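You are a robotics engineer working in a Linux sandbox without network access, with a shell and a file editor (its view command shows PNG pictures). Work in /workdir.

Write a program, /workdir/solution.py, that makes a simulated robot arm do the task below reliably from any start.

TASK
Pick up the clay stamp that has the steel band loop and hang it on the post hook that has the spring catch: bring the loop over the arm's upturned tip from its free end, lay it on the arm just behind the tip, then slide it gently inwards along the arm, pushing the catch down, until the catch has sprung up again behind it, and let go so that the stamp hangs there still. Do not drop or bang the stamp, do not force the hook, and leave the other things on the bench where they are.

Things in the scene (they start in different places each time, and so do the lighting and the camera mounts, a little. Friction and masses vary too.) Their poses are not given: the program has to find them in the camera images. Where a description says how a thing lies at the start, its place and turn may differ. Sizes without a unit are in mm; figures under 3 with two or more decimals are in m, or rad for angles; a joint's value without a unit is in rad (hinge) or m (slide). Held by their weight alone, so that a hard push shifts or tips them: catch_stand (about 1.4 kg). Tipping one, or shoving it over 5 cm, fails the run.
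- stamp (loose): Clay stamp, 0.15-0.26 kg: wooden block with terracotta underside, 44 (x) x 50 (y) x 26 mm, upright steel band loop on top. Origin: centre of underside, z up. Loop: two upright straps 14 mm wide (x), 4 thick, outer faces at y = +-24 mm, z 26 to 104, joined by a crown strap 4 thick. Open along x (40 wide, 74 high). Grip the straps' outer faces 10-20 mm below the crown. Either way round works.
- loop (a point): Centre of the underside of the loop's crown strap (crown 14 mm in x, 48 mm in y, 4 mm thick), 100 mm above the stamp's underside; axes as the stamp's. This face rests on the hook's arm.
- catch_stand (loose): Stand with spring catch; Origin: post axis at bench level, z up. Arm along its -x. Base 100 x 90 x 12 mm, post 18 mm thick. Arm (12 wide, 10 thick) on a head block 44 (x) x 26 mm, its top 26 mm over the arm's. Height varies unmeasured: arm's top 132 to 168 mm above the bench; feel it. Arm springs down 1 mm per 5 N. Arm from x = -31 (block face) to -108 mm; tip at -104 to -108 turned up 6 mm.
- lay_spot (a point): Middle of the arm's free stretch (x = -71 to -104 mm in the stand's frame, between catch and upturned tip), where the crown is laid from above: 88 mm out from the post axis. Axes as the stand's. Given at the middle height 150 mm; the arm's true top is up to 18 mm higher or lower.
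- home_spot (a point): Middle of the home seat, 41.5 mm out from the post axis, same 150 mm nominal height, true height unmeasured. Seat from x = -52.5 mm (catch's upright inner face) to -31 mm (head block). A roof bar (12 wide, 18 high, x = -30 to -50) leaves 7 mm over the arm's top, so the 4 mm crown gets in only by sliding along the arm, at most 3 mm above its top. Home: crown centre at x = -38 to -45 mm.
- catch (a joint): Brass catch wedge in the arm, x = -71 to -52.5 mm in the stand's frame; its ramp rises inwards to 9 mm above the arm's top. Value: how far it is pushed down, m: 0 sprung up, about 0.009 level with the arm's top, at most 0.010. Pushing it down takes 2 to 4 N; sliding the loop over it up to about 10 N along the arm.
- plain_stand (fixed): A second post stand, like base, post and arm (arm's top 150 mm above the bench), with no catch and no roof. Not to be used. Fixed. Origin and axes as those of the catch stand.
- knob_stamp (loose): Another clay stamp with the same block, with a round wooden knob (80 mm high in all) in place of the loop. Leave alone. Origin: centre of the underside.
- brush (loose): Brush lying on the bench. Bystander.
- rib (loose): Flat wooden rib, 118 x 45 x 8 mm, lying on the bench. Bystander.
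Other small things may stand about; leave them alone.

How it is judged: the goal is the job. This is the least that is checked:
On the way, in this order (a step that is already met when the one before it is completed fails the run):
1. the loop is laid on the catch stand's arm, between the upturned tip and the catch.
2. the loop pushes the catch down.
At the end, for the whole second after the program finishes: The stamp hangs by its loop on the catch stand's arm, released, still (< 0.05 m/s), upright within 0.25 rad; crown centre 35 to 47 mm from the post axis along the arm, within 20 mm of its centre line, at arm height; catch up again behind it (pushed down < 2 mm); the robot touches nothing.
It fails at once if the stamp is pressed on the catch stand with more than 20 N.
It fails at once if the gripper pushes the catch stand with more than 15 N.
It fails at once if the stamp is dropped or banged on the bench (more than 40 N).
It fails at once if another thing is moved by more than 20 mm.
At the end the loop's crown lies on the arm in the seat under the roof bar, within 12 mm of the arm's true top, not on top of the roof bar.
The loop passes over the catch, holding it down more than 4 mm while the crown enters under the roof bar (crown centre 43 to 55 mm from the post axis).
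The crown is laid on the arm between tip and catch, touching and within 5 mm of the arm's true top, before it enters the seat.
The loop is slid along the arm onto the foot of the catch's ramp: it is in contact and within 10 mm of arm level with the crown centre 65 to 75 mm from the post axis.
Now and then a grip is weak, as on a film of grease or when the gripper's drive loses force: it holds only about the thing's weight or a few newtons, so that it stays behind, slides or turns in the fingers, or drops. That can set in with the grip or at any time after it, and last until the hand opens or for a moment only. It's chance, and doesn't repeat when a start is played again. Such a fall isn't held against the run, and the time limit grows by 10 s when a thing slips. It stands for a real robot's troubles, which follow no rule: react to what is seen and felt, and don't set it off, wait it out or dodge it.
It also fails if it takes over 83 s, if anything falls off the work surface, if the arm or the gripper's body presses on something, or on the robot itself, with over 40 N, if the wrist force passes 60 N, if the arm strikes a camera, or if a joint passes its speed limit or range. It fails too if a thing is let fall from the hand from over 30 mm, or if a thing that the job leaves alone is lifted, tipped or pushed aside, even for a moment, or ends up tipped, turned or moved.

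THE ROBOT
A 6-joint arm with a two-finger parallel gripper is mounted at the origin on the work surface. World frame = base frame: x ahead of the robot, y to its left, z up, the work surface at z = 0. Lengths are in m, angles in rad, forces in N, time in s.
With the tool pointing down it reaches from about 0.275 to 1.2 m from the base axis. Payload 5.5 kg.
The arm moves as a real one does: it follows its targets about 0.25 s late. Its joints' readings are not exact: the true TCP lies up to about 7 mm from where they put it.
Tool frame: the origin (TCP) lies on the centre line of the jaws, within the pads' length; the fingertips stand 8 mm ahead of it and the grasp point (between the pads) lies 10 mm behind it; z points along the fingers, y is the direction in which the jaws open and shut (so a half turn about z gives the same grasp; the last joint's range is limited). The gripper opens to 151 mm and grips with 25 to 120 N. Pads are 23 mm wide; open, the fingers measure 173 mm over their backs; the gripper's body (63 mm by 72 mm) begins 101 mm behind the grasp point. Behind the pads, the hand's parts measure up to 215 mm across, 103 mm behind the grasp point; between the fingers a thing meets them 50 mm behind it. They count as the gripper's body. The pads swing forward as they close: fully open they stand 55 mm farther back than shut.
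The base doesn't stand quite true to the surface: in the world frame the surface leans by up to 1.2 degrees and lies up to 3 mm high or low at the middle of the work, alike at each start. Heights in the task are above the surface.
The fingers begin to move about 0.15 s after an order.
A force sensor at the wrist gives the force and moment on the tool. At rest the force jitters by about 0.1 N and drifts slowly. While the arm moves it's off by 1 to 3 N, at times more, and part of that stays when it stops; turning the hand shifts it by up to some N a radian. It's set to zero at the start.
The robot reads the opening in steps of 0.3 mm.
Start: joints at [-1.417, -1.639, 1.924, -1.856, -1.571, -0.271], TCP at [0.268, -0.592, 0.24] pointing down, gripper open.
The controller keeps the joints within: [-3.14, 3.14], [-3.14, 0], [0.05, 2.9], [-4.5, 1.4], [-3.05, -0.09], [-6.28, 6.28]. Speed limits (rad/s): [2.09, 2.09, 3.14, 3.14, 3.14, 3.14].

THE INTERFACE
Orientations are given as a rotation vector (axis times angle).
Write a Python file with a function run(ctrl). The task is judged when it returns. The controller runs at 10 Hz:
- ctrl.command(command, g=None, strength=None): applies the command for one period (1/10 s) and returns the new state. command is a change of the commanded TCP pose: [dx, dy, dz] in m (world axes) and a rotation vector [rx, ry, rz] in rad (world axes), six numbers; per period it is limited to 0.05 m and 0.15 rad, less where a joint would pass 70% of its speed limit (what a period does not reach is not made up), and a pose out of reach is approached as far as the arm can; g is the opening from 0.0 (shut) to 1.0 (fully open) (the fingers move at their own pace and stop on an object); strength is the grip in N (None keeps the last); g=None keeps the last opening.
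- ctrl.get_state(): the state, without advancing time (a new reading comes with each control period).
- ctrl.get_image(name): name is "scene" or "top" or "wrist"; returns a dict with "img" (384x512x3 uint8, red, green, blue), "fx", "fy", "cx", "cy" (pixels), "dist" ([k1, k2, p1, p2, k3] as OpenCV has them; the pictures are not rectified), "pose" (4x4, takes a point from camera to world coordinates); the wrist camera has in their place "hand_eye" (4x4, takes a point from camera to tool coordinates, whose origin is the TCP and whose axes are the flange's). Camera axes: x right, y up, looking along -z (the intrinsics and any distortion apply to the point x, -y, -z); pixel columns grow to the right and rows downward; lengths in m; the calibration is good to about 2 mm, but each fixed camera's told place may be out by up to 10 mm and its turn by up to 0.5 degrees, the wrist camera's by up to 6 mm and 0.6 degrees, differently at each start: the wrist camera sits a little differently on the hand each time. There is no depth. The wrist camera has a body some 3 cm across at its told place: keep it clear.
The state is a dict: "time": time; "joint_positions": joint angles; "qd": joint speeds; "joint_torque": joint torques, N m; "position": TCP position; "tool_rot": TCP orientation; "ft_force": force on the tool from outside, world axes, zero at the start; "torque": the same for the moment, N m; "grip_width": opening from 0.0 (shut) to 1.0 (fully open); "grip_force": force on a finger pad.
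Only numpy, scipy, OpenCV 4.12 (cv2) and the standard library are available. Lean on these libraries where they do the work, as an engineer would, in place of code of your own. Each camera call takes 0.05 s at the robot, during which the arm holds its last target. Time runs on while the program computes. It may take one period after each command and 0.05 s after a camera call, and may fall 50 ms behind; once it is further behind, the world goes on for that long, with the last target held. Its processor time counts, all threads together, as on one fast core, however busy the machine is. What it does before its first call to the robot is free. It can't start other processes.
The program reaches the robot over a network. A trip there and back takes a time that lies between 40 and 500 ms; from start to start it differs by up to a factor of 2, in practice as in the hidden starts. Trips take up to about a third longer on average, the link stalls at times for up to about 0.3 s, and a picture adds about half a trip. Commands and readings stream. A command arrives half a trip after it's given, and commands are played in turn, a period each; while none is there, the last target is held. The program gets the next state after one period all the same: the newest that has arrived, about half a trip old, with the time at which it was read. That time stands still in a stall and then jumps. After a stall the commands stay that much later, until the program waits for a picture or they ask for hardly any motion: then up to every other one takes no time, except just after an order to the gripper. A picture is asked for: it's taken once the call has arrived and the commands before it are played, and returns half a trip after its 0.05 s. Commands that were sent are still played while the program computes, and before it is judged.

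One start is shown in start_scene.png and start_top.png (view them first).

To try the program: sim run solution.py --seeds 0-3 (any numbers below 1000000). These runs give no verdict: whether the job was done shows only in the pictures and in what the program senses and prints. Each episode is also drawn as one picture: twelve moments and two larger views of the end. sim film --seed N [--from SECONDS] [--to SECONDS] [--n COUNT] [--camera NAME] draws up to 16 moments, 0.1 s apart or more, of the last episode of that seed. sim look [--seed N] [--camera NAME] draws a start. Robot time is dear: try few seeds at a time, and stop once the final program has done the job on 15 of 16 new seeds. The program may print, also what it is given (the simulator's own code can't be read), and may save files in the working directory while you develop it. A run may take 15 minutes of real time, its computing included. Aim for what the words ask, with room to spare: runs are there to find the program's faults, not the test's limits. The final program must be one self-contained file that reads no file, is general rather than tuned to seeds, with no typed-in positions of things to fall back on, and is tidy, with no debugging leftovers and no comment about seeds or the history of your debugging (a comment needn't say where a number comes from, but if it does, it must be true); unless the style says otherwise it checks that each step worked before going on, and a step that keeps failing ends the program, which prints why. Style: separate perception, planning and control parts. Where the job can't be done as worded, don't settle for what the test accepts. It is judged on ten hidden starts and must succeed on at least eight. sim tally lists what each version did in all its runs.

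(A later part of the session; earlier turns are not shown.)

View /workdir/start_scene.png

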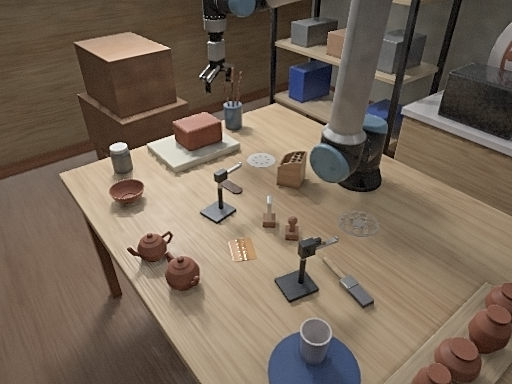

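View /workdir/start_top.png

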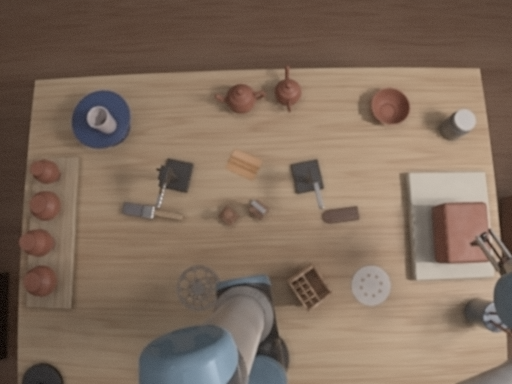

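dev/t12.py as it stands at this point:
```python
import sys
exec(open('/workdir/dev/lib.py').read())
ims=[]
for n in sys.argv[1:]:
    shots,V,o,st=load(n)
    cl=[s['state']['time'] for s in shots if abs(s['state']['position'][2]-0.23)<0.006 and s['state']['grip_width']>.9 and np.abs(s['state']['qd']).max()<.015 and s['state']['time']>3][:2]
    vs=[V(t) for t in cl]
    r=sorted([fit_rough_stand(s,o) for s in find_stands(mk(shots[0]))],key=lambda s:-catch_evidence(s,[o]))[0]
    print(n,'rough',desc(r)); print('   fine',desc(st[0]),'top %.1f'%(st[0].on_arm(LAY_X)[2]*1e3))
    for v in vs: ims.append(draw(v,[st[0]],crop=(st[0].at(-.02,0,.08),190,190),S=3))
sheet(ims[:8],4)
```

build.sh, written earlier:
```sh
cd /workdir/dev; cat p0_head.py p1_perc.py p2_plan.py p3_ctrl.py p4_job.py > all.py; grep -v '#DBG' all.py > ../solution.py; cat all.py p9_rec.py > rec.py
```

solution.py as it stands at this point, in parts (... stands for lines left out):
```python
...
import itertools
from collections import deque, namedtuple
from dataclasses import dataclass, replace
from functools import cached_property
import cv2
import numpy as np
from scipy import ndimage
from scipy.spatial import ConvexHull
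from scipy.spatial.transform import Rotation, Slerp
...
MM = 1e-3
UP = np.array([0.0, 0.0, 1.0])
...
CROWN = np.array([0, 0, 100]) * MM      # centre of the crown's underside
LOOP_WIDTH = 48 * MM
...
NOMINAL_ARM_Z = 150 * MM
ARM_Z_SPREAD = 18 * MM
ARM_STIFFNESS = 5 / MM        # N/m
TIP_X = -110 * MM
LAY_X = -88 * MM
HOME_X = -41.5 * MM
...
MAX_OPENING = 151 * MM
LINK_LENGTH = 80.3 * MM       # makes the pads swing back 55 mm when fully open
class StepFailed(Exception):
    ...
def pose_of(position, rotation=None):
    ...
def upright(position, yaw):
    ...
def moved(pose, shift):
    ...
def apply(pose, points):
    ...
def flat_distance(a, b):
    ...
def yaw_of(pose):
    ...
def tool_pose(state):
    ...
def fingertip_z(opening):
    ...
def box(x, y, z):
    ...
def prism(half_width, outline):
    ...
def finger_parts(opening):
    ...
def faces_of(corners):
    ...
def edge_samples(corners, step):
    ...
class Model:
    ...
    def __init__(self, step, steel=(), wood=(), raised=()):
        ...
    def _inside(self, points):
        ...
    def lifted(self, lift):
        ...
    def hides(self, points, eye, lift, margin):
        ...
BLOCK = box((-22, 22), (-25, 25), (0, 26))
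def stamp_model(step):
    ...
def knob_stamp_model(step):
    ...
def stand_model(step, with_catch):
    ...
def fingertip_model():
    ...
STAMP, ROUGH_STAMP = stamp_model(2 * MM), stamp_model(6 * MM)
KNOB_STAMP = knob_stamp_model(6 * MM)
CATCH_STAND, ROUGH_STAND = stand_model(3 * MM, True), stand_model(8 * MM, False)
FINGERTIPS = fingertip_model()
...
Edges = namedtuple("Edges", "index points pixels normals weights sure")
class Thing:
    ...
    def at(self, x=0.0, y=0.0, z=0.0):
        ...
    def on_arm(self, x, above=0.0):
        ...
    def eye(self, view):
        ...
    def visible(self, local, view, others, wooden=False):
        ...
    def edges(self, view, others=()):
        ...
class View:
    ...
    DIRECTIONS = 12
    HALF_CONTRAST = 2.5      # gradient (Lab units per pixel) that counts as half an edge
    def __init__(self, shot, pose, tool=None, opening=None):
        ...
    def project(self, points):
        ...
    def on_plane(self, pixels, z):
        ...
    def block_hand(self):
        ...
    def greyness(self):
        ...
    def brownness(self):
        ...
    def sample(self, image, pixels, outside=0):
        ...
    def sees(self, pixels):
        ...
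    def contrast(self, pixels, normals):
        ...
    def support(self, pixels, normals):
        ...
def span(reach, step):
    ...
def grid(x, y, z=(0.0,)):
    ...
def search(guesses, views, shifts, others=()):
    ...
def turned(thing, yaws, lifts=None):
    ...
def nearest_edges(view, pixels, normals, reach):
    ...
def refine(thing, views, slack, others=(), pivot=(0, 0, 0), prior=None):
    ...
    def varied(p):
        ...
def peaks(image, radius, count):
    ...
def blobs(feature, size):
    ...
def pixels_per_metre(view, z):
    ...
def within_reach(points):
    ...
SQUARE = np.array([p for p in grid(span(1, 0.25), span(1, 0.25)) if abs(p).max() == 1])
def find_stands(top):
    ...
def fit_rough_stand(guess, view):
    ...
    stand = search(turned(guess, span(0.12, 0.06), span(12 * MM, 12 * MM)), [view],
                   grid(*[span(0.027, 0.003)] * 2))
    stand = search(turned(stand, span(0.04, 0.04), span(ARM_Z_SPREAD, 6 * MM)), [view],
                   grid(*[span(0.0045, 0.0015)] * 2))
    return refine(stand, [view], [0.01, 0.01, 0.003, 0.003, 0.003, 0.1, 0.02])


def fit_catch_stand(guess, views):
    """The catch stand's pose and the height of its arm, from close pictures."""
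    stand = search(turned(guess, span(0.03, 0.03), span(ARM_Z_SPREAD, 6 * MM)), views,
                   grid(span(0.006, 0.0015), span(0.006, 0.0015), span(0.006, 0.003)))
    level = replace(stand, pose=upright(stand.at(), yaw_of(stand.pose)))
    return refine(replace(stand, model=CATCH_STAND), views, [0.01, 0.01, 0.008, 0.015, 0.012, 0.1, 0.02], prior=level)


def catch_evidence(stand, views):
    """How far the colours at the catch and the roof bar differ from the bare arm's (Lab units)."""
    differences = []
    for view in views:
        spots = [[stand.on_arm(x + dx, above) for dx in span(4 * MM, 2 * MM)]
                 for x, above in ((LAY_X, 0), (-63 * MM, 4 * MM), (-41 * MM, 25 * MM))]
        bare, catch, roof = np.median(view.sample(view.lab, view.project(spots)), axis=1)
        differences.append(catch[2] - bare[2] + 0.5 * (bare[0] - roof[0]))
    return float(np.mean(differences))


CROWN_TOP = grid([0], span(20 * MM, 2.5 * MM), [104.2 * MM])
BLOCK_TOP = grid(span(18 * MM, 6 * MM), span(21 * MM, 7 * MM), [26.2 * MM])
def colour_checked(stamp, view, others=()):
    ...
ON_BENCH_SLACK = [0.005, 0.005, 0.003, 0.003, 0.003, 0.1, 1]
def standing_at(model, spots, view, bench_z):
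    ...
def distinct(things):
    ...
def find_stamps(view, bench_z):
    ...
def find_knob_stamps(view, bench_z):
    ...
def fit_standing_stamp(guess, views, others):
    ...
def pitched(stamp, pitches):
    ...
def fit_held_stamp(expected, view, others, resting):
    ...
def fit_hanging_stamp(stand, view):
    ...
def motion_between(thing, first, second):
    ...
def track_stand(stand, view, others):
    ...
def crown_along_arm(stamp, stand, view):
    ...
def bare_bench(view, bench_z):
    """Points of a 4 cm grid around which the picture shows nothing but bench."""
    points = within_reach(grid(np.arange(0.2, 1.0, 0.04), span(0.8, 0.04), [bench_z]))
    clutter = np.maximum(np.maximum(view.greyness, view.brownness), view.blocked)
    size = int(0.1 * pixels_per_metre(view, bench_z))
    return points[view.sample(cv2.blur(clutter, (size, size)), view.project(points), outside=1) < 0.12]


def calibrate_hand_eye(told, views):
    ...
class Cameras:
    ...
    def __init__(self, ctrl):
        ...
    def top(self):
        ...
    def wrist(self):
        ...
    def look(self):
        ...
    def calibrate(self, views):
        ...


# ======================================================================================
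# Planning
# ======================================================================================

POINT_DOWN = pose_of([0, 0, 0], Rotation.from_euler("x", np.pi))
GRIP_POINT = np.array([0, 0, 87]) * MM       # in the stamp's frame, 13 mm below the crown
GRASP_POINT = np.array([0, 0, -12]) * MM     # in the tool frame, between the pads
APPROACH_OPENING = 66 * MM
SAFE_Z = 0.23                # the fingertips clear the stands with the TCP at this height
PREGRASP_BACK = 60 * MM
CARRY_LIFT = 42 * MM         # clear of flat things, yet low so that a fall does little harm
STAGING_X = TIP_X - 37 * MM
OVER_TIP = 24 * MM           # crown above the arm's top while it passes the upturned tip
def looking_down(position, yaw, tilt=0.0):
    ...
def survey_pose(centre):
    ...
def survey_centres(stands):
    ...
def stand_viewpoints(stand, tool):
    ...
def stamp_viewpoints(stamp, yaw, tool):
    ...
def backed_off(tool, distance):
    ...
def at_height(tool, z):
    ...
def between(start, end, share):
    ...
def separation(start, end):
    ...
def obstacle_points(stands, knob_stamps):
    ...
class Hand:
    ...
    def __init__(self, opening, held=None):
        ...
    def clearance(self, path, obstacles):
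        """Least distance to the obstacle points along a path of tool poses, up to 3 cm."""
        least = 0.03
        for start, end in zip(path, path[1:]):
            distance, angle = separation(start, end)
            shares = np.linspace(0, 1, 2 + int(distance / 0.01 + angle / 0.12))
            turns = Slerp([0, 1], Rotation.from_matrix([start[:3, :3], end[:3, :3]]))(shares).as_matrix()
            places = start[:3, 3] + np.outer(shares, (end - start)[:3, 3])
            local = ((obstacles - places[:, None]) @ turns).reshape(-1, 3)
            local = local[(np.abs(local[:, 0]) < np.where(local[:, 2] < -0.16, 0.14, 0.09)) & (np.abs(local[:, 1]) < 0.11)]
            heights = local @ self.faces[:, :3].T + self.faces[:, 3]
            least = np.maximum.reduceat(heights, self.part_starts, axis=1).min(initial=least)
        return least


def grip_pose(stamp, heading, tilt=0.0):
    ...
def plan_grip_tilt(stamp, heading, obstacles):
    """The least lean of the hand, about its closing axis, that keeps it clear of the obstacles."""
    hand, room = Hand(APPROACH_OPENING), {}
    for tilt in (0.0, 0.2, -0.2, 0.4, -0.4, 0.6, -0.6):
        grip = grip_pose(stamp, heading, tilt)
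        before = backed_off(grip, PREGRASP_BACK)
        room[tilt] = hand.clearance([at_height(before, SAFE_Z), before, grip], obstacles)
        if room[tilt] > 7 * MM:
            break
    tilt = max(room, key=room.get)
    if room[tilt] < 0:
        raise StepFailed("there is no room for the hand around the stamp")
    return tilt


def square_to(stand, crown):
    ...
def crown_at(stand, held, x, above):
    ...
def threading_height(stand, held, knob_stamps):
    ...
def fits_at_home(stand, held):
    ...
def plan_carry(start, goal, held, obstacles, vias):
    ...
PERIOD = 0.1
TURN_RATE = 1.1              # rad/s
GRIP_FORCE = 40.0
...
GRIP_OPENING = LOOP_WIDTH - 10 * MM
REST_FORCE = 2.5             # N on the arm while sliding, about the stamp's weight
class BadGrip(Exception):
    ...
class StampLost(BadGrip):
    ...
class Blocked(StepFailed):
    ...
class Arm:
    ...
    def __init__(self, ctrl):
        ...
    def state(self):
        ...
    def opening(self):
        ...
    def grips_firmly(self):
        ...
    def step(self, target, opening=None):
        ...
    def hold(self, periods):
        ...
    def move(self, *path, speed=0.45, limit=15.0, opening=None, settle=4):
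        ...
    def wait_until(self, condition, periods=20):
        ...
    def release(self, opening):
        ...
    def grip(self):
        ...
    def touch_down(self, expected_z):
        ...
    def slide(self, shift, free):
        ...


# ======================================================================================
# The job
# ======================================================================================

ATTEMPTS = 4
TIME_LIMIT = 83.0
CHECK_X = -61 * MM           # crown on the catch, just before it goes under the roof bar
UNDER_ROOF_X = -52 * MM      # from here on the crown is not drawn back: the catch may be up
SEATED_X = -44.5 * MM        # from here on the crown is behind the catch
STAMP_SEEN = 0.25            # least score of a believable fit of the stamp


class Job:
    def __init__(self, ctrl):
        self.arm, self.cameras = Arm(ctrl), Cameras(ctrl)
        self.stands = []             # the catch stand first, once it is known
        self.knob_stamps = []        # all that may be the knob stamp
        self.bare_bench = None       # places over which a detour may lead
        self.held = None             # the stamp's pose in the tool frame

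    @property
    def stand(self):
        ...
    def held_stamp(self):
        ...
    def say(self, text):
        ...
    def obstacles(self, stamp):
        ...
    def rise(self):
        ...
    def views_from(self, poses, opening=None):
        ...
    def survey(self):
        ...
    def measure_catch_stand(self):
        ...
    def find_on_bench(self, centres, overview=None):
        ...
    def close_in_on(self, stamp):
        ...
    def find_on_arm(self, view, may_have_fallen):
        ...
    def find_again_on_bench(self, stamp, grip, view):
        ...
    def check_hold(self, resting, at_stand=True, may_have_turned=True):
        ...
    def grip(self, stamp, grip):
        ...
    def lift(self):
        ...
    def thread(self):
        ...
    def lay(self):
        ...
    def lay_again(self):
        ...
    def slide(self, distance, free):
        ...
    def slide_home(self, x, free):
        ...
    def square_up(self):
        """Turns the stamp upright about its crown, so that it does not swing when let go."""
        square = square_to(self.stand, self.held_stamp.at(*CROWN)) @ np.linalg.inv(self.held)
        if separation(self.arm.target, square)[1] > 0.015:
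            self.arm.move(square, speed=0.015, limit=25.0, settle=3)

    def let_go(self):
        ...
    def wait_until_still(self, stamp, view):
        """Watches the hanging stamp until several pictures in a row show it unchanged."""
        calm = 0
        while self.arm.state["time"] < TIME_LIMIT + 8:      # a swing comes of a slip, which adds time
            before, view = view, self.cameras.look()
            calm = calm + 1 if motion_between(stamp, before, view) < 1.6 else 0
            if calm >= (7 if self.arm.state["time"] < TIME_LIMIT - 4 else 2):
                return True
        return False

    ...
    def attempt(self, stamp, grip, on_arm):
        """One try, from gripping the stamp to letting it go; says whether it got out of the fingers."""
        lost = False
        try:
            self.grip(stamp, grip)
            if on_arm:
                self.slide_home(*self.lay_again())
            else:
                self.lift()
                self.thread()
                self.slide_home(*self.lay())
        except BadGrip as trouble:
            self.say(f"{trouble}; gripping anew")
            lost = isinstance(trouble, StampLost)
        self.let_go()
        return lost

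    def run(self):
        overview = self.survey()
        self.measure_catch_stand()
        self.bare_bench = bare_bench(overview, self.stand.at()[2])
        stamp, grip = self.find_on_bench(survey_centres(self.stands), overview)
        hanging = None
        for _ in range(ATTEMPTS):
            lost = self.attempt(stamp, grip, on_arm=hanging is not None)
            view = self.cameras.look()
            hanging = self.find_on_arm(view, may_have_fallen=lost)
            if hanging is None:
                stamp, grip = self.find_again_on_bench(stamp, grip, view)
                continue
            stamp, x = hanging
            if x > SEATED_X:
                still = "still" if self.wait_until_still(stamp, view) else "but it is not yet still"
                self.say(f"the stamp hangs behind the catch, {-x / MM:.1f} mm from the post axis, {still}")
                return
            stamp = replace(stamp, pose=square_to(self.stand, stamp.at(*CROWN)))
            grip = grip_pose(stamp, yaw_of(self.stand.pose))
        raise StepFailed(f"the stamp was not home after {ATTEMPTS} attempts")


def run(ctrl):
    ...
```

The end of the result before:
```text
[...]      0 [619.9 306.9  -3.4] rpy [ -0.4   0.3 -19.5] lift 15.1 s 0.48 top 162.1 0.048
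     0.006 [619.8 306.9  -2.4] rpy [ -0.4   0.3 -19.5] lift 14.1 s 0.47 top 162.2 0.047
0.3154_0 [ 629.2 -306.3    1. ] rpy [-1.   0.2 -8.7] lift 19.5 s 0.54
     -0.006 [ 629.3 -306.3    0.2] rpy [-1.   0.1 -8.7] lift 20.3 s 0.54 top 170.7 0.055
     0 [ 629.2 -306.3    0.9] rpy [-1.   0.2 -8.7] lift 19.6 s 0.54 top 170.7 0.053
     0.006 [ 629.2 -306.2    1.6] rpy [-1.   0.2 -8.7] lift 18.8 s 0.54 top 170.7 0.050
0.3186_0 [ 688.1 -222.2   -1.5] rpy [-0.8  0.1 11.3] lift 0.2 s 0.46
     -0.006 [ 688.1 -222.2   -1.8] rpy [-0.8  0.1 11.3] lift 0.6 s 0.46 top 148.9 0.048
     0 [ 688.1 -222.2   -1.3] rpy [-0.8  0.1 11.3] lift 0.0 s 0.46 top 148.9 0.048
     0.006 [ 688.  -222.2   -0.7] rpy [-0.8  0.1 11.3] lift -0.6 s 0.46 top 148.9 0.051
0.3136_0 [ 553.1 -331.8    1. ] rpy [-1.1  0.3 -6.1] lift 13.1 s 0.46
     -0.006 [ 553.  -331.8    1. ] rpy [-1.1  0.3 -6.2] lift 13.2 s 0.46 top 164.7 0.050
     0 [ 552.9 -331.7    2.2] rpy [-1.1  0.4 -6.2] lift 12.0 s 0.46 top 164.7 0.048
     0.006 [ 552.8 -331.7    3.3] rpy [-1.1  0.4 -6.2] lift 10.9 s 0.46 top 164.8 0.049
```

```bash
cd /workdir && python3 - <<'E'
exec(open('/workdir/dev/ed.py').read())
sub('p1_perc',("""    stand = search(turned(guess, span(0.03, 0.03), span(ARM_Z_SPREAD, 6 * MM)), views,
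                   grid(span(0.006, 0.0015), span(0.006, 0.0015), span(0.006, 0.003)))
""","""    stand = search(turned(guess, span(0.03, 0.03), span(ARM_Z_SPREAD + 6 * MM, 4 * MM)), views,
                   grid(*[span(0.009, 0.0015)] * 2))
"""))
sub('p2_plan',("GRIP_POINT = np.array([0, 0, 87]) * MM       # in the stamp's frame, 13 mm below the crown","GRIP_POINT = np.array([0, 0, 85.5]) * MM     # in the stamp's frame, on the straps"))
E
OMP_NUM_THREADS=1 python3 dev/t12.py 0.3247_0 0.3377_0 0.3328_0 0.3180_0 0.3171_0 0.3129_0 0.3257_1 0.3054_0 0.3154_0 0.3409_1 0.3374_0 0.3186_0 0.3400_0 0.3153_0 0.3136_0 | grep fine; cat dev/t9.py
```

```text
   fine [ 685.3 -218.     9.7] rpy [-0.8  0.4 14.5] lift -12.0 s 0.42 top 148.2
   fine [645.7 208.3  -4.3] rpy [ -1.1  -0.  -15.1] lift 12.5 s 0.49 top 158.1
   fine [571.4 250.7  -3.6] rpy [ -1.    0.  -18.7] lift -11.4 s 0.40 top 135.1
   fine [ 544.1 -157.4    0.5] rpy [-0.7  0.6  3.9] lift -9.8 s 0.51 top 141.7
   fine [558.3 202.4  -2.8] rpy [-0.9  0.2 -8.1] lift -7.9 s 0.51 top 139.5
   fine [563.5 214.5  -2.6] rpy [-0.5  0.2  0.5] lift -6.8 s 0.50 top 141.0
   fine [619.9 306.9  -3.3] rpy [ -0.4   0.3 -19.5] lift 15.0 s 0.48 top 162.1
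   fine [596.3 129.6  -2.6] rpy [ -0.8   0.3 -16.8] lift 1.3 s 0.49 top 149.2
   fine [ 629.2 -306.3    0.9] rpy [-1.   0.2 -8.7] lift 19.5 s 0.54 top 170.7
   fine [630.8 127.8  -3.6] rpy [-0.5  0.4 -5. ] lift -13.0 s 0.50 top 134.1
   fine [600.4 268.2  -5.3] rpy [-0.7  0.4 11.6] lift 0.9 s 0.53 top 146.2
   fine [ 688.1 -222.1   -1.2] rpy [-0.8  0.1 11.3] lift -0.1 s 0.46 top 148.9
   fine [ 528.4 -170.4    0.6] rpy [-0.  -0.1 -9.1] lift 20.5 s 0.42 top 170.9
   fine [607.8 341.4  -4. ] rpy [ -0.8   0.6 -18.3] lift 16.0 s 0.47 top 162.9
   fine [ 552.9 -331.7    2.3] rpy [-1.1  0.4 -6.2] lift 12.0 s 0.46 top 164.8
exec(open('/workdir/dev/lib.py').read())
import sys
ims=[]
for n in sys.argv[1:]:
    shots,V,o,st=load(n); bz=st[0].at()[2]
    s=find_stamps(o,bz)[0]; ks=[k for k in find_knob_stamps(o,bz) if k.score>.4 and np.linalg.norm(k.at()-s.at())>.04]
    bb=bare_bench(o,bz); ob=obstacle_points(st,ks); h=yaw_of(grip_pose(s,yaw_of(st[0].pose)))
    t0=time.time(); tilt=plan_grip_tilt(s,h,ob); g=grip_pose(s,h,tilt); held=np.linalg.inv(g)@s.pose
    if held[0,0]<0: held=held@upright([0,0,0],np.pi)
    ab=threading_height(st[0],held,ks); a=moved(g,CARRY_LIFT*UP); path=plan_carry(a,crown_at(st[0],held,STAGING_X,ab),held,ob,bb)
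    print(n,tilt,ab,[p[:3,3].round(3) for p in path],round(Hand(LOOP_WIDTH,held).clearance([a,*path],ob),4),round(time.time()-t0,2),[round(k.score,2) for k in ks])
    im=draw(o,[s]+ks,S=2,mask=False)
    for p in o.project(bb): cv2.circle(im,tuple((p*2).astype(int)),3,(255,255,255),-1)
    P=np.array([p[:3,3] for p in [a,*path]]); P[:,2]=0; cv2.polylines(im,[(o.project(P)*2).astype('i4')],False,(0,255,255),2)
    ims.append(im[:560])
sheet(ims,2)
```

```bash
cd /workdir && python3 - <<'E'
exec(open('/workdir/dev/ed.py').read())
cut('p1_perc','def fit_catch_stand','def catch_evidence','''def fit_catch_stand(guess, views):
    """The catch stand's pose and the height of its arm, from close pictures."""
    stand = search(turned(guess, span(0.03, 0.03), span(ARM_Z_SPREAD, 6 * MM)), views,
                   grid(span(0.006, 0.0015), span(0.006, 0.0015), span(0.006, 0.003)))
    for _ in range(2):
        # The plate starts from the bench's nominal level, as its shadow can pass for a higher rim.
        z = stand.at()[2]
        stand = Thing(CATCH_STAND, stand.pose @ pose_of(-z * UP), stand.lift + z)
        level = replace(stand, pose=upright(stand.at(), yaw_of(stand.pose)))
        stand = refine(stand, views, [0.01, 0.01, 0.008, 0.015, 0.012, 0.1, 0.02], prior=level)
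    return stand


''')
E
OMP_NUM_THREADS=1 python3 dev/t12.py 0.3247_0 0.3377_0 0.3328_0 0.3180_0 0.3171_0 0.3129_0 0.3257_1 0.3054_0 0.3154_0 0.3409_1 0.3374_0 0.3186_0 0.3400_0 0.3153_0 0.3136_0 | grep fine; OMP_NUM_THREADS=1 python3 dev/t9.py 0.3374_0 0.3400_0 0.3247_0 0.3409_1 0.3328_0 0.3136_0
```

View /workdir/dev/v.png

```text
   fine [ 685.3 -218.     9.7] rpy [-0.8  0.4 14.4] lift -12.0 s 0.42 top 148.2
   fine [645.7 208.2  -4.3] rpy [ -1.1  -0.  -15.1] lift 12.4 s 0.49 top 158.1
   fine [571.4 250.7  -3.6] rpy [ -1.    0.  -18.7] lift -11.4 s 0.40 top 135.1
   fine [ 544.1 -157.5    0.3] rpy [-0.8  0.6  3.9] lift -9.6 s 0.51 top 141.7
   fine [558.3 202.3  -2.8] rpy [-0.9  0.2 -8.1] lift -8.0 s 0.49 top 139.5
   fine [563.5 214.5  -2.6] rpy [-0.6  0.3  0.5] lift -6.9 s 0.50 top 140.9
   fine [619.9 306.9  -3.4] rpy [ -0.4   0.3 -19.5] lift 15.0 s 0.48 top 162.1
   fine [596.1 129.2  -2. ] rpy [ -0.9   0.3 -16.9] lift 0.7 s 0.49 top 149.2
   fine [ 629.2 -306.3    0.9] rpy [-1.   0.2 -8.7] lift 19.6 s 0.54 top 170.7
   fine [630.8 127.7  -3.6] rpy [-0.5  0.4 -5. ] lift -13.0 s 0.50 top 134.1
   fine [600.4 268.1  -5.3] rpy [-0.7  0.4 11.6] lift 0.9 s 0.52 top 146.2
   fine [ 688.1 -222.2   -1.3] rpy [-0.8  0.1 11.3] lift 0.0 s 0.46 top 148.9
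   fine [ 527.7 -174.3    0.6] rpy [-1.2 -0.2 -9.5] lift 20.5 s 0.52 top 170.8
   fine [607.8 341.3  -3.8] rpy [ -0.8   0.6 -18.3] lift 15.7 s 0.47 top 162.9
   fine [ 552.9 -331.7    2.2] rpy [-1.1  0.4 -6.2] lift 12.0 s 0.46 top 164.7
0.3374_0 0.2 0.024 [array([0.516, 0.193, 0.11 ]), array([0.46 , 0.241, 0.11 ]), array([0.46 , 0.241, 0.144])] 0.0027 0.03 [0.61, 0.6, 0.55]
0.3400_0 0.0 0.024 [array([0.455, 0.155, 0.116]), array([ 0.32 , -0.04 ,  0.116]), array([ 0.383, -0.147,  0.116]), array([ 0.383, -0.147,  0.168])] 0.0224 0.24 [0.82, 0.46]
0.3247_0 0.0 0.024 [array([0.591, 0.139, 0.187]), array([ 0.52 , -0.16 ,  0.187]), array([ 0.543, -0.253,  0.187]), array([ 0.543, -0.253,  0.146])] 0.0151 0.65 [0.81, 0.8, 0.46, 0.4]
0.3409_1 0.0 0.024 [array([ 0.595, -0.182,  0.174]), array([0.48 , 0.   , 0.174]), array([0.485, 0.142, 0.174]), array([0.485, 0.142, 0.132])] 0.0141 0.85 [0.82, 0.81]
0.3328_0 0.0 0.024 [array([0.514, 0.167, 0.112]), array([0.44 , 0.24 , 0.112]), array([0.433, 0.3  , 0.112]), array([0.433, 0.3  , 0.133])] 0.0193 0.08 [0.8, 0.56]
0.3136_0 0.0 0.02596423235150038 [array([ 0.453, -0.022,  0.18 ]), array([ 0.408, -0.313,  0.18 ]), array([ 0.408, -0.313,  0.165])] 0.0082 0.86 [0.8, 0.53, 0.41]
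```

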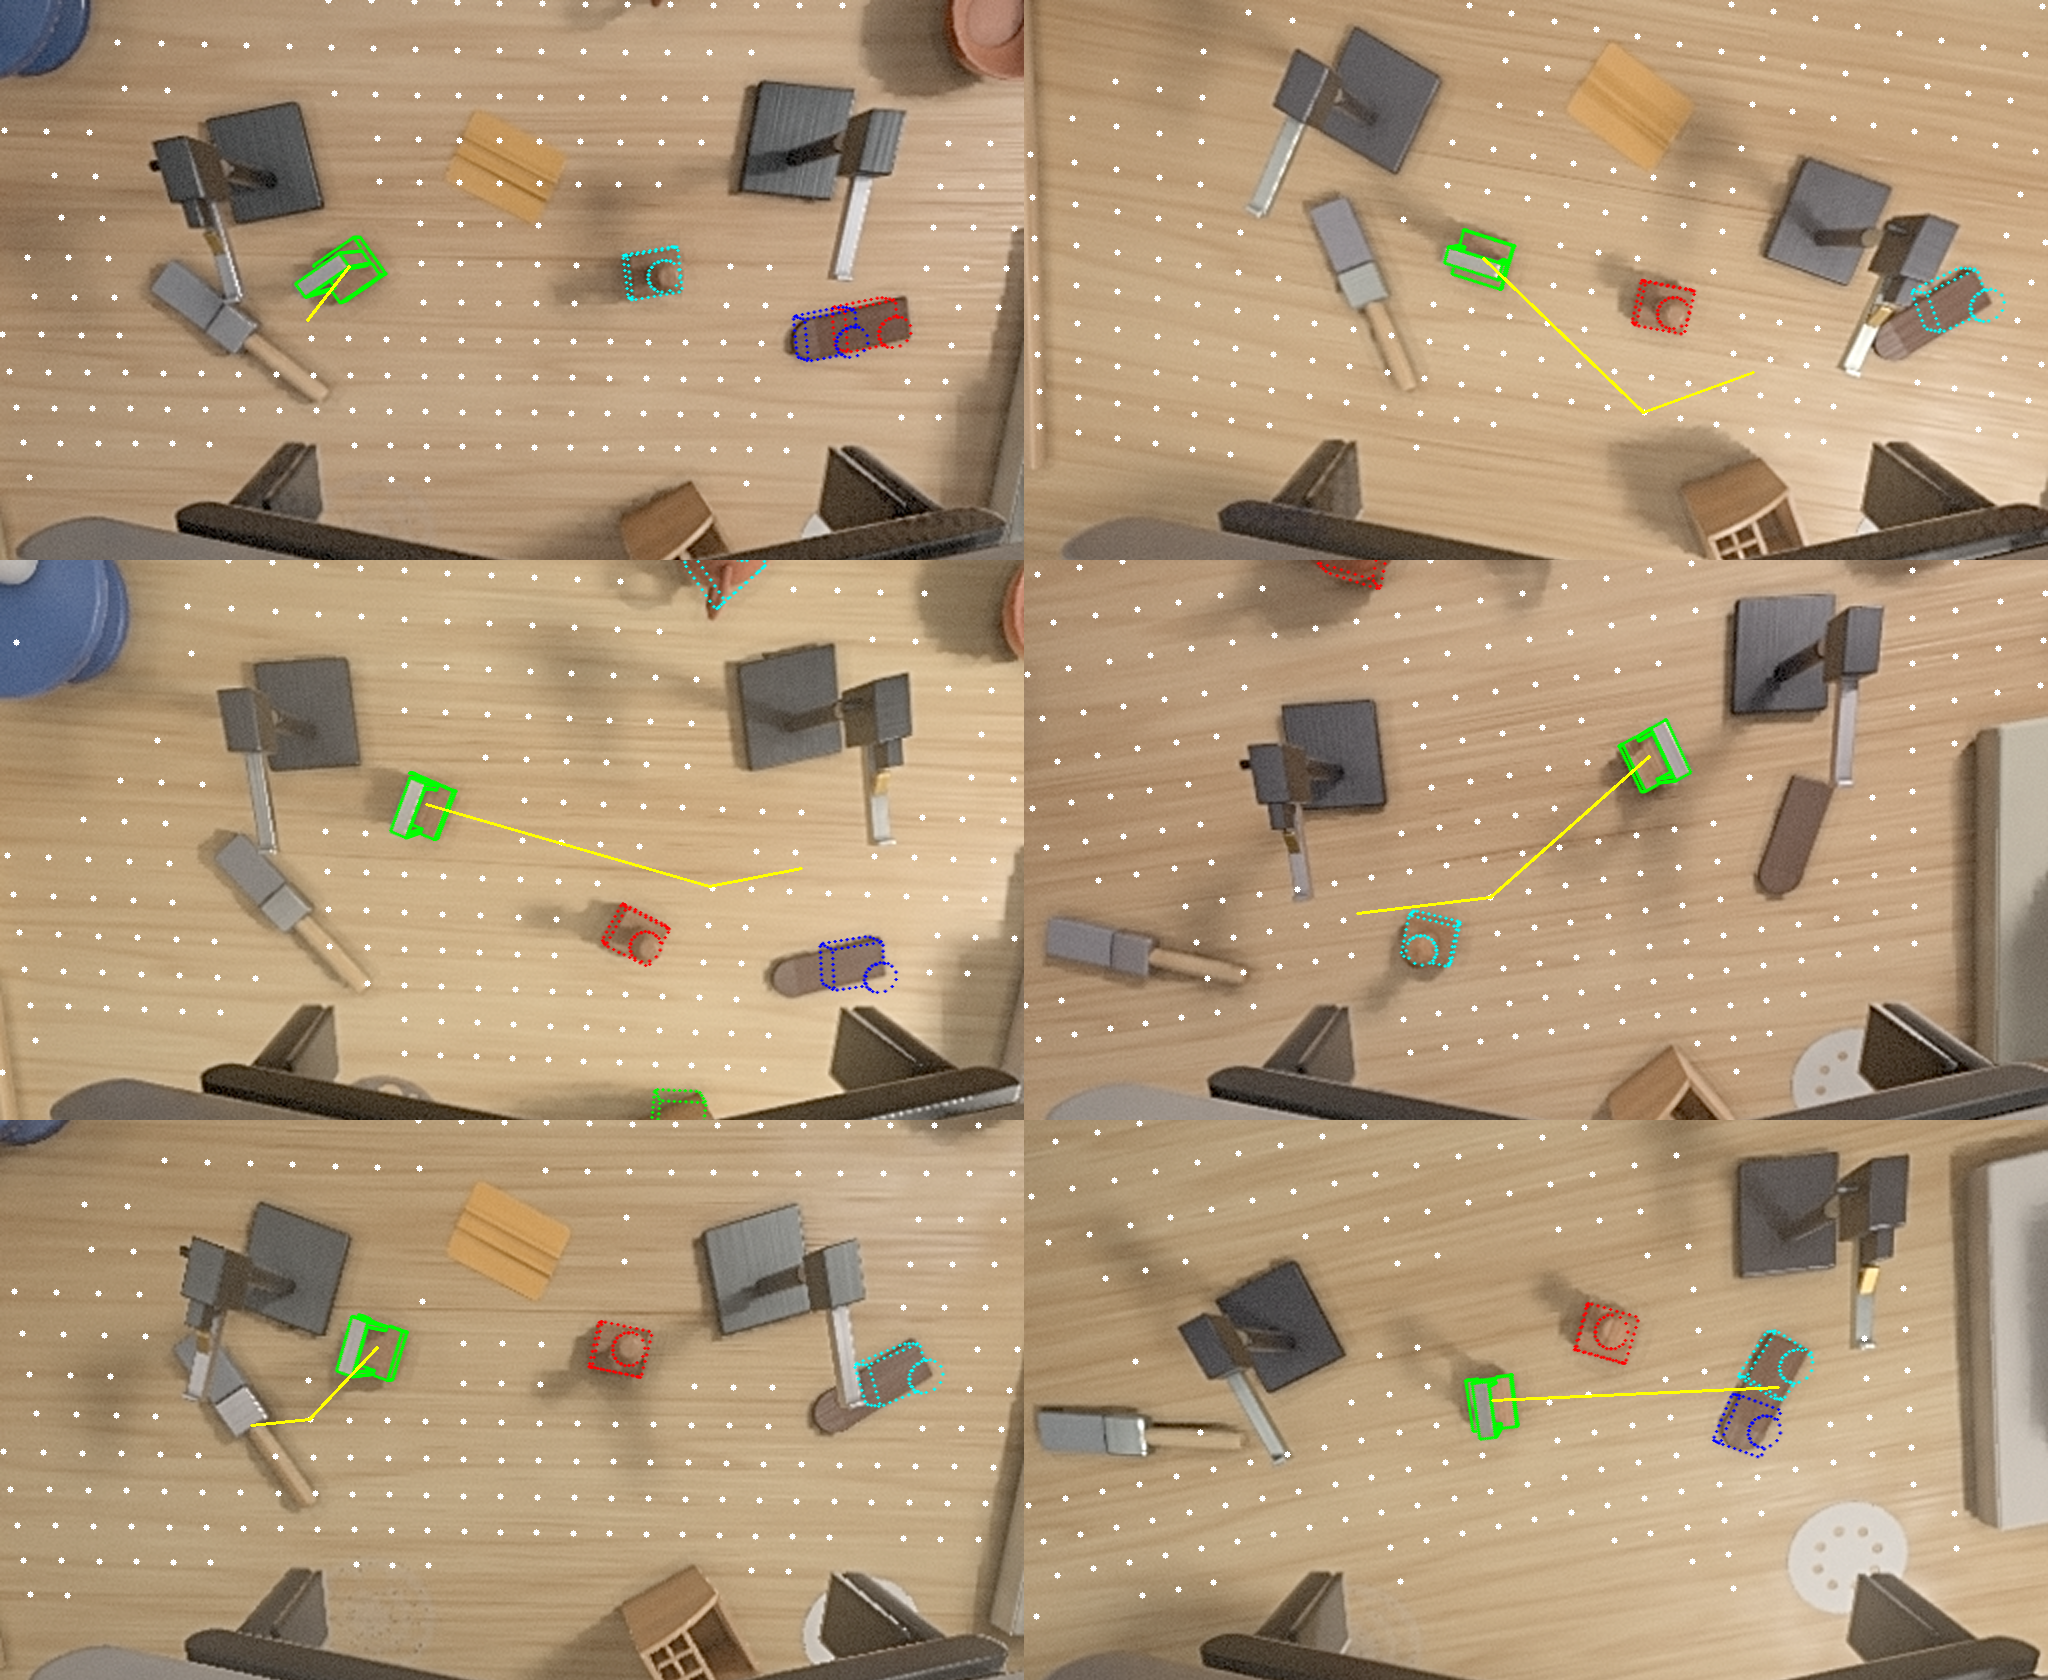

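```bash
cd /workdir && python3 - <<'E'
exec(open('/workdir/dev/ed.py').read())
sub('p1_perc',("""        # The plate starts from the bench's nominal level, as its shadow can pass for a higher rim.
        z = stand.at()[2]
        stand = Thing(CATCH_STAND, stand.pose @ pose_of(-z * UP), stand.lift + z)
""","""        # The plate starts low, where it looks small, lest the shadow around it pass for its rim.
        drop = stand.at()[2] + 4 * MM
        stand = Thing(CATCH_STAND, stand.pose @ pose_of(-drop * UP), stand.lift + drop)
"""),
("""    points = within_reach(grid(np.arange(0.2, 1.0, 0.04), span(0.8, 0.04), [bench_z]))
""","""    points = within_reach(grid(np.arange(0.36, 1.0, 0.04), span(0.8, 0.04), [bench_z]))
"""))
E
OMP_NUM_THREADS=1 python3 dev/t12.py 0.3247_0 0.3377_0 0.3328_0 0.3180_0 0.3171_0 0.3129_0 0.3257_1 0.3054_0 0.3154_0 0.3409_1 0.3374_0 0.3186_0 0.3400_0 0.3153_0 0.3136_0 | grep fine
cat > dev/t14.py <<'E'
exec(open('/workdir/dev/lib.py').read())
import sys
for n in sys.argv[1:]:
    shots,V,o,st=load(n); bz=st[0].at()[2]
    s=find_stamps(o,bz)[0]; ks=[k for k in find_knob_stamps(o,bz) if k.score>.35 and np.linalg.norm(k.at()-s.at())>.05]
    bb=bare_bench(o,bz); ob=obstacle_points(st,ks); h=yaw_of(grip_pose(s,yaw_of(st[0].pose)))
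    tilt=plan_grip_tilt(s,h,ob); g=grip_pose(s,h,tilt); held=np.linalg.inv(g)@s.pose
    if held[0,0]<0: held=held@upright([0,0,0],np.pi)
    t0=time.time()
    ab=threading_height(st[0],held,ks); a=moved(g,CARRY_LIFT*UP); goal=crown_at(st[0],held,STAGING_X,ab); path=plan_carry(a,goal,held,ob,bb)
    H=Hand(LOOP_WIDTH,held); c=lambda p:round(H.clearance(p,ob)*1e3,1)
    print(n,tilt,round(ab,3),'grip',c([g,g]),'lift',c([g,a]),'start',c([a,a]),'goal',c([goal,goal]),'path',c([a,*path]),[p[:3,3].round(2) for p in path[1:-1]],round(time.time()-t0,2))
E
OMP_NUM_THREADS=1 python3 dev/t14.py 0.3247_0 0.3377_0 0.3328_0 0.3180_0 0.3171_0 0.3129_0 0.3257_1 0.3054_0 0.3154_0 0.3409_1 0.3374_0 0.3186_0 0.3400_0 0.3153_0 0.3136_0
```

```text
   fine [ 684.6 -218.3   -3.9] rpy [-0.8  0.6 14.4] lift 1.5 s 0.41 top 148.5
   fine [645.8 208.2  -4.8] rpy [ -1.1  -0.1 -15.1] lift 13.0 s 0.49 top 158.1
   fine [571.5 250.7  -4.2] rpy [ -1.    0.  -18.7] lift -10.7 s 0.40 top 135.1
   fine [ 544.2 -157.5   -0.2] rpy [-0.8  0.6  3.9] lift -9.1 s 0.51 top 141.6
   fine [558.3 202.3  -3.2] rpy [-0.9  0.2 -8.1] lift -7.6 s 0.51 top 139.5
   fine [563.6 214.6  -3.1] rpy [-0.5  0.2  0.5] lift -6.3 s 0.50 top 140.9
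   fine [620.  306.9  -4. ] rpy [ -0.4   0.3 -19.5] lift 15.7 s 0.48 top 162.1
   fine [596.3 129.2  -2.6] rpy [ -0.9   0.3 -16.9] lift 1.3 s 0.49 top 149.1
   fine [ 629.3 -306.3    0.4] rpy [-1.   0.1 -8.7] lift 20.0 s 0.54 top 170.7
   fine [630.9 127.7  -4.3] rpy [-0.5  0.4 -5. ] lift -12.3 s 0.50 top 134.0
   fine [600.5 268.1  -5.7] rpy [-0.7  0.4 11.6] lift 1.3 s 0.52 top 146.2
   fine [ 688.1 -222.2   -1.6] rpy [-0.8  0.1 11.3] lift 0.4 s 0.46 top 148.9
   fine [ 527.8 -174.4    0.2] rpy [-1.2 -0.2 -9.5] lift 20.9 s 0.52 top 170.8
   fine [607.9 341.3  -4.5] rpy [ -0.8   0.6 -18.3] lift 16.5 s 0.47 top 162.9
   fine [ 553.  -331.8    1.4] rpy [-1.1  0.3 -6.2] lift 12.8 s 0.46 top 164.7
0.3247_0 0.0 0.024 grip 30.0 lift 30.0 start 30.0 goal 25.0 path 12.2 [array([ 0.56, -0.08,  0.17]), array([ 0.54, -0.25,  0.17])] 0.58
0.3377_0 0.0 0.024 grip 30.0 lift 30.0 start 30.0 goal 25.0 path 21.8 [array([0.5 , 0.25, 0.11])] 0.03
0.3328_0 0.0 0.024 grip 30.0 lift 30.0 start 30.0 goal 25.0 path 19.3 [array([0.44, 0.24, 0.11]), array([0.43, 0.3 , 0.11])] 0.08
0.3180_0 0.0 0.024 grip 21.6 lift 21.6 start 21.9 goal 25.0 path 21.9 [array([ 0.4 , -0.17,  0.12])] 0.02
0.3171_0 0.0 0.024 grip 30.0 lift 30.0 start 30.0 goal 25.0 path 12.1 [array([0.41, 0.23, 0.17])] 0.56
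0.3129_0 0.0 0.024 grip 30.0 lift 30.0 start 30.0 goal 25.0 path 13.0 [array([0.44, 0.04, 0.17]), array([0.42, 0.21, 0.17])] 0.52
0.3257_1 0.0 0.024 grip 30.0 lift 30.0 start 30.0 goal 25.0 path 19.9 [array([0.44, 0.24, 0.11]), array([0.48, 0.36, 0.11])] 0.09
0.3054_0 0.0 0.024 grip 30.0 lift 30.0 start 30.0 goal 25.0 path 19.8 [array([0.36, 0.04, 0.11]), array([0.46, 0.17, 0.11])] 0.22
0.3154_0 0.0 0.024 grip 30.0 lift 30.0 start 30.0 goal 14.8 path 14.8 [array([ 0.48, -0.28,  0.18])] 0.65
0.3409_1 0.0 0.024 grip 30.0 lift 30.0 start 30.0 goal 25.0 path 13.6 [array([0.48, 0.  , 0.17]), array([0.49, 0.14, 0.17])] 0.92
0.3374_0 0.2 0.024 grip 7.7 lift 1.9 start 2.4 goal 22.3 path 2.3 [array([0.46, 0.24, 0.11])] 0.02
0.3186_0 0.4 0.038 grip 14.1 lift 3.7 start 6.6 goal 10.9 path 5.3 [array([ 0.55, -0.25,  0.11])] 0.02
0.3400_0 0.0 0.024 grip 30.0 lift 30.0 start 30.0 goal 25.0 path 20.6 [array([ 0.38, -0.15,  0.18])] 0.52
0.3153_0 0.0 0.024 grip 25.6 lift 25.6 start 25.6 goal 25.0 path 18.8 [array([0.36, 0.12, 0.11]), array([0.47, 0.39, 0.11])] 0.34
0.3136_0 0.0 0.025 grip 30.0 lift 30.0 start 30.0 goal 8.2 path 8.2 [array([ 0.41, -0.31,  0.18])] 0.93
```

```bash
cd /workdir && python3 - <<'E'
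exec(open('/workdir/dev/ed.py').read())
sub('p2_plan',("""    hand, room = Hand(APPROACH_OPENING), {}
""","""    opened, closed, room = Hand(APPROACH_OPENING), Hand(LOOP_WIDTH), {}
"""),("""        room[tilt] = hand.clearance([at_height(before, SAFE_Z), before, grip], obstacles)
""","""        room[tilt] = min(opened.clearance([at_height(before, SAFE_Z), before, grip], obstacles),
                         closed.clearance([grip, moved(grip, CARRY_LIFT * UP)], obstacles))
"""),("that keeps it clear of the obstacles.","that keeps it clear while gripping and lifting."))
E
sed -i 's/tilt=plan_grip_tilt(s,h,ob); g=/tilt=plan_grip_tilt(s,h,ob); print("   ",[(t,round(1e3*Hand(APPROACH_OPENING).clearance([backed_off(grip_pose(s,h,t),.06),grip_pose(s,h,t)],ob),1),round(1e3*Hand(LOOP_WIDTH).clearance([moved(grip_pose(s,h,t),CARRY_LIFT*UP),grip_pose(s,h,t)],ob),1),fits_at_home(st[0],np.linalg.inv(grip_pose(replace(s,pose=upright([0,0,0],0)),0,t)))) for t in (0,.2,-.2,.4,-.4,.6,-.6)]); g=/' dev/t14.py;  OMP_NUM_THREADS=1 python3 dev/t14.py 0.3374_0 0.3186_0 | sed 's/np.float64//g;s/np.//g'
```

```text
    [(0, (-5.0), (-5.0), True_), (0.2, (7.7), (1.9), True_), (-0.2, (-12.4), (-11.2), True_), (0.4, (18.0), (6.5), True_), (-0.4, (-11.7), (-12.4), False_), (0.6, (26.6), (11.2), True_), (-0.6, (-18.4), (-18.4), False_)]
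0.3374_0 0.6 0.024 grip 26.6 lift 11.2 start 11.2 goal 18.0 path 10.5 [array([0.44, 0.24, 0.11]), array([0.46, 0.24, 0.11])] 0.02
    [(0, (-8.7), (-7.2), True_), (0.2, (4.1), (-1.8), True_), (-0.2, (-11.9), (-9.2), True_), (0.4, (14.1), (3.7), True_), (-0.4, (-12.6), (-10.9), False_), (0.6, (22.8), (8.5), True_), (-0.6, (-17.2), (-17.2), False_)]
0.3186_0 0.6 0.038 grip 22.8 lift 8.5 start 10.9 goal 10.9 path 10.9 [array([ 0.52, -0.2 ,  0.18]), array([ 0.55, -0.25,  0.18])] 0.69
```

```bash
cd /workdir && sh dev/build.sh && sim run dev/rec.py --seeds 8-9 2>&1 | cut -c1-220
```

```text
seed 8: ran (43.76 s, 2.07 s of it while the program computed)
  peaks (forces smoothed over 0.04 s; joint_speed as a share of its limit): {'wrist_N': 4.6, 'joint_speed': 0.38}
  printed:
      3.9 s  top [0.33, 0.29]
      4.0 s  stands [(0.55, 40), (0.48, 9)]
      7.5 s   0.53 41 [-0.7  0.4 11.6]
      7.5 s  catch stand at [ 0.601  0.268 -0.006], arm's top at z = 0.146
      7.8 s  stamp 0.33 knobs [(array([ 0.464, -0.338]), 0.62), (array([ 0.515, -0.116]), 0.61), (array([ 0.454, -0.298]), 0.55), (array([0.512, 0.188]), 0.43)]
     11.0 s  high [0.5136 0.1919 0.    ] 0.52
     13.8 s  low [0.5133 0.1926 0.0002] 0.59 tilt 0.6 [ 0.1  0.7 32.6]
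     13.8 s  stamp at [0.513 0.193 0.   ]
     18.4 s  held [  9.4  -0.6 -25.4] [-0.1 35.1 -0.3] s 0.64 shift 1.9 crown -101.4 stand [515.  252.5 146.1] 0.53 grip 41.6
     18.4 s  path [array([0.44 , 0.24 , 0.118]), array([0.464, 0.241, 0.118])] above 0.024
     21.8 s  held [  9.6  -1.  -25.6] [-0.  34.9 -0.3] s 0.73 shift 0.3 crown -145.1 stand [518.6 252.7 146.2] 0.54 grip 41.5
     28.9 s  crown laid on the arm, +4.9 mm from the height seen
     29.3 s  held [  7.9  -0.4 -20.8] [-0.  35.4 -0.2] s 0.61 shift 0.2 crown -85.6 stand [517.7 253.  146.2] 0.53 grip 41.8
     32.9 s  held [  7.8  -0.4 -20.9] [ 0.1 35.2 -0.1] s 0.68 shift 0.1 crown -60.7 stand [517.2 253.2 146.2] 0.47 grip 41.9
     35.9 s  held [  7.7  -0.4 -21. ] [-0.  35.1 -0.3] s 0.47 shift 0.3 crown -41.8 stand [517.1 253.1 146.2] 0.42 grip 41.7
     38.3 s  hanging -41.6 0.52 [ 0.7 -0.1  0.1]
    1.1 5.8 0.7 0.9 4.8 0.7 0.8 0.7 0.8 0.7 0.9 2.1 2.0 1.1 1.3 1.2 1.3 0.9 1.0 1.3  42.4 s  the stamp hangs behind the catch, 41.6 mm from the post axis, still
    rec 0.3374_1
seed 9: ran (51.63 s, 2.57 s of it while the program computed)
  peaks (forces smoothed over 0.04 s; joint_speed as a share of its limit): {'wrist_N': 5.42, 'joint_speed': 0.36}
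  printed:
      3.9 s  top [0.36, 0.31]
      3.9 s  stands [(0.5, 55), (0.4, -1)]
      7.7 s   0.46 42 [-0.8  0.1 11.3]
      7.7 s  catch stand at [ 0.688 -0.222 -0.002], arm's top at z = 0.149
      8.0 s  stamp 0.37 knobs [(array([0.463, 0.081]), 0.5), (array([ 0.827, -0.062]), 0.43), (array([ 0.509, -0.294]), 0.38)]
     11.3 s  high [ 0.5804 -0.1779  0.0021] 0.44
     14.1 s  low [ 0.5806 -0.1783  0.0022] 0.52 tilt 0.6 [  0.1  -0.1 169.4]
     14.1 s  stamp at [ 0.581 -0.178  0.002]
     18.8 s  held [  8.4  -0.  -24.2] [-0.1 34.2 -0.2] s 0.56 shift 0.3 crown -97.5 stand [ 601.6 -237.3  149. ] 0.46 grip 41.6
     19.2 s  path [array([ 0.52 , -0.2  ,  0.182]), array([ 0.55 , -0.247,  0.182])] above 0.037
     23.7 s  held [  8.3   0.2 -24.3] [-0.1 34.3 -0.2] s 0.63 shift 0.0 crown -139.5 stand [ 602.2 -236.8  149. ] 0.49 grip 41.5
     33.2 s  crown laid on the arm, +1.2 mm from the height seen
     33.7 s  held [  7.8   0.5 -23.1] [-0.3 33.1 -0.4] s 0.49 shift 0.0 crown -87.4 stand [ 602.  -236.7  149. ] 0.48 grip 41.9
     37.7 s  held [  7.9   0.5 -23.1] [-0.3 33.  -0.5] s 0.48 shift 0.1 crown -60.8 stand [ 601.8 -236.3  148.9] 0.46 grip 42.0
     40.8 s  held [  7.8   0.6 -23.1] [-0.4 32.9 -0.6] s 0.36 shift 0.0 crown -41.5 stand [ 601.5 -236.4  149. ] 0.42 grip 41.6
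     40.8 s  squaring
     44.0 s  hanging -41.6 0.42 [0.3 1.3 0.1]
    2.2 5.9 2.4 2.1 5.6 4.8 3.5 1.1 2.0 2.3 1.1 1.7 1.8 1.9 1.5 1.3 1.4 1.4 1.1 1.0 1.5  50.2 s  the stamp hangs behind the catch, 41.6 mm from the post axis, still
    rec 0.3186_1
seed 8 drawn, picture: /workdir/pics/film_32_8.png
seed 9 drawn, picture: /workdir/pics/film_32_9.png
2 run
```

```bash
cd /workdir && python3 - <<'E'
exec(open('/workdir/dev/ed.py').read())
sub('p4_job',("separation(self.arm.target, square)[1] > 0.015:","separation(self.arm.target, square)[1] > 0.025:"))
sub('p2_plan',("""            local = local[(np.abs(local[:, 0]) < np.where(local[:, 2] < -0.16, 0.14, 0.09)) & (np.abs(local[:, 1]) < 0.11)]
            heights = local @ self.faces[:, :3].T + self.faces[:, 3]
""","""            x, y, z = local.T
            near = (np.abs(x) < np.where(z < -0.16, 0.14, 0.09)) & (np.abs(y) < 0.11)
            heights = local[near] @ self.faces[:, :3].T + self.faces[:, 3]
"""))
E
sh dev/build.sh; awk 'length>120{print FILENAME": "FNR": "length}' solution.py; python3 -m pyflakes solution.py 2>&1 | head; python3 - <<'E'
import re,ast,collections
s=open('/workdir/solution.py').read(); t=ast.parse(s)
names=[n.name for n in ast.walk(t) if isinstance(n,(ast.FunctionDef,ast.ClassDef))]+[x.id for n in t.body if isinstance(n,ast.Assign) for g in n.targets for x in ast.walk(g) if isinstance(x,ast.Name)]+[a.asname or a.name for n in t.body if isinstance(n,(ast.Import,ast.ImportFrom)) for a in n.names]
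print([n for n in names if len(re.findall(r'\b'+n+r'\b',s))<2])
print(re.findall(r'.*(?:DBG|seed|print\().*',s))
E
grep -n -B2 -A3 'STAMP_SEEN = ' solution.py; sed -n '/def support/,/return self._oriented/p' solution.py
```

```text
[]
['        print(f"{self.arm.state[\'time\']:5.1f} s  {text}")', '        print(f"stopped: {reason}")']
1026-UNDER_ROOF_X = -52 * MM      # from here on the crown is not drawn back: the catch may be up
1027-SEATED_X = -44.5 * MM        # from here on the crown is behind the catch
1028:STAMP_SEEN = 0.25            # least score of a believable fit of the stamp
1029-
1030-
1031-class Job:
    def support(self, pixels, normals):
        """Edge evidence from 0 to 1, forgiving a pixel's offset; made for many poses at once."""
        if self._oriented is None:
            xx, xy, yy = cv2.split(self.tensor)
            self._oriented = np.zeros((self.DIRECTIONS, *xx.shape), np.float32)
            for k, layer in enumerate(self._oriented):
                angle = np.pi * k / self.DIRECTIONS
                c, s = float(np.cos(angle)), float(np.sin(angle))
                across = np.abs(xx * c * c + xy * (2 * c * s) + yy * s * s)
                edge = (np.sqrt(across) - np.sqrt(np.abs(xx + yy - across))).clip(0) ** 2
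                evidence = edge / (edge + self.HALF_CONTRAST ** 2) * (1 - self.blocked)
                layer[1:-1, 1:-1] = cv2.GaussianBlur(evidence, (0, 0), 0.8)[1:-1, 1:-1]
        turn = np.arctan2(normals[:, 1], normals[:, 0]) / np.pi * self.DIRECTIONS
        _, height, width = self._oriented.shape
        column = (pixels[..., 0] + 0.5).astype(np.int32).clip(0, width - 1)
        row = (pixels[..., 1] + 0.5).astype(np.int32).clip(0, height - 1)
        layer = np.rint(turn).astype(np.int32) % self.DIRECTIONS
        return self._oriented.take((layer * height + row) * width + column)
```

```bash
cd /workdir && python3 - <<'E'
exec(open('/workdir/dev/ed.py').read())
sub('p4_job',("""        while self.arm.state["time"] < TIME_LIMIT + 8:      # a swing comes of a slip, which adds time
""","""        while self.arm.state["time"] < self.time_limit - 2.5:
"""),("""            if calm >= (7 if self.arm.state["time"] < TIME_LIMIT - 4 else 2):
""","""            if calm == 7:
"""),("""TIME_LIMIT = 83.0
""","""TIME_LIMIT = 83.0
SLIP_ALLOWANCE = 10.0        # s added to the time limit by a slip
"""),("""        self.held = None             # the stamp's pose in the tool frame
""","""        self.held = None             # the stamp's pose in the tool frame
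        self.time_limit = TIME_LIMIT
"""),("""            lost = isinstance(trouble, StampLost)
""","""            self.time_limit = TIME_LIMIT + SLIP_ALLOWANCE
            lost = isinstance(trouble, StampLost)
"""),('"but it is not yet still"','"but was not seen to come to rest"'))
E
sh dev/build.sh; sim run solution.py --seeds 200-203 2>&1 | cut -c1-200
```

```text
seed 200: ran (42.17 s, 2.08 s of it while the program computed)
  peaks (forces smoothed over 0.04 s; joint_speed as a share of its limit): {'wrist_N': 9.24, 'joint_speed': 0.35}
  printed:
      7.0 s  catch stand at [ 0.643  0.145 -0.004], arm's top at z = 0.142
     13.1 s  stamp at [0.406 0.192 0.001]
     28.3 s  crown laid on the arm, +2.1 mm from the height seen
     40.8 s  the stamp hangs behind the catch, 41.4 mm from the post axis, still
seed 201: ran (49.78 s, 2.28 s of it while the program computed)
  peaks (forces smoothed over 0.04 s; joint_speed as a share of its limit): {'wrist_N': 7.97, 'joint_speed': 0.39}
  printed:
      7.9 s  catch stand at [ 0.61   0.259 -0.005], arm's top at z = 0.163
     13.8 s  stamp at [0.535 0.06  0.002]
     31.3 s  crown laid on the arm, +3.1 mm from the height seen
     48.4 s  the stamp hangs behind the catch, 41.0 mm from the post axis, still
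seed 202: ran (47.48 s, 2.04 s of it while the program computed)
  peaks (forces smoothed over 0.04 s; joint_speed as a share of its limit): {'wrist_N': 9.08, 'joint_speed': 0.45}
  printed:
      7.4 s  catch stand at [ 0.638  0.257 -0.006], arm's top at z = 0.161
     14.2 s  stamp at [ 0.381 -0.202  0.004]
     32.9 s  crown laid on the arm, +1.4 mm from the height seen
     46.1 s  the stamp hangs behind the catch, 41.1 mm from the post axis, still
seed 203: ran (44.13 s, 2.06 s of it while the program computed)
  peaks (forces smoothed over 0.04 s; joint_speed as a share of its limit): {'wrist_N': 7.34, 'joint_speed': 0.37}
  printed:
      7.3 s  catch stand at [0.643 0.148 0.001], arm's top at z = 0.162
     13.1 s  stamp at [ 0.494  0.169 -0.002]
     29.2 s  crown laid on the arm, -0.0 mm from the height seen
     42.8 s  the stamp hangs behind the catch, 41.6 mm from the post axis, still
seed 200 drawn, picture: /workdir/pics/film_36_200.png
seed 201 drawn, picture: /workdir/pics/film_36_201.png
seed 202 drawn, picture: /workdir/pics/film_36_202.png
seed 203 drawn, picture: /workdir/pics/film_36_203.png
4 run
```

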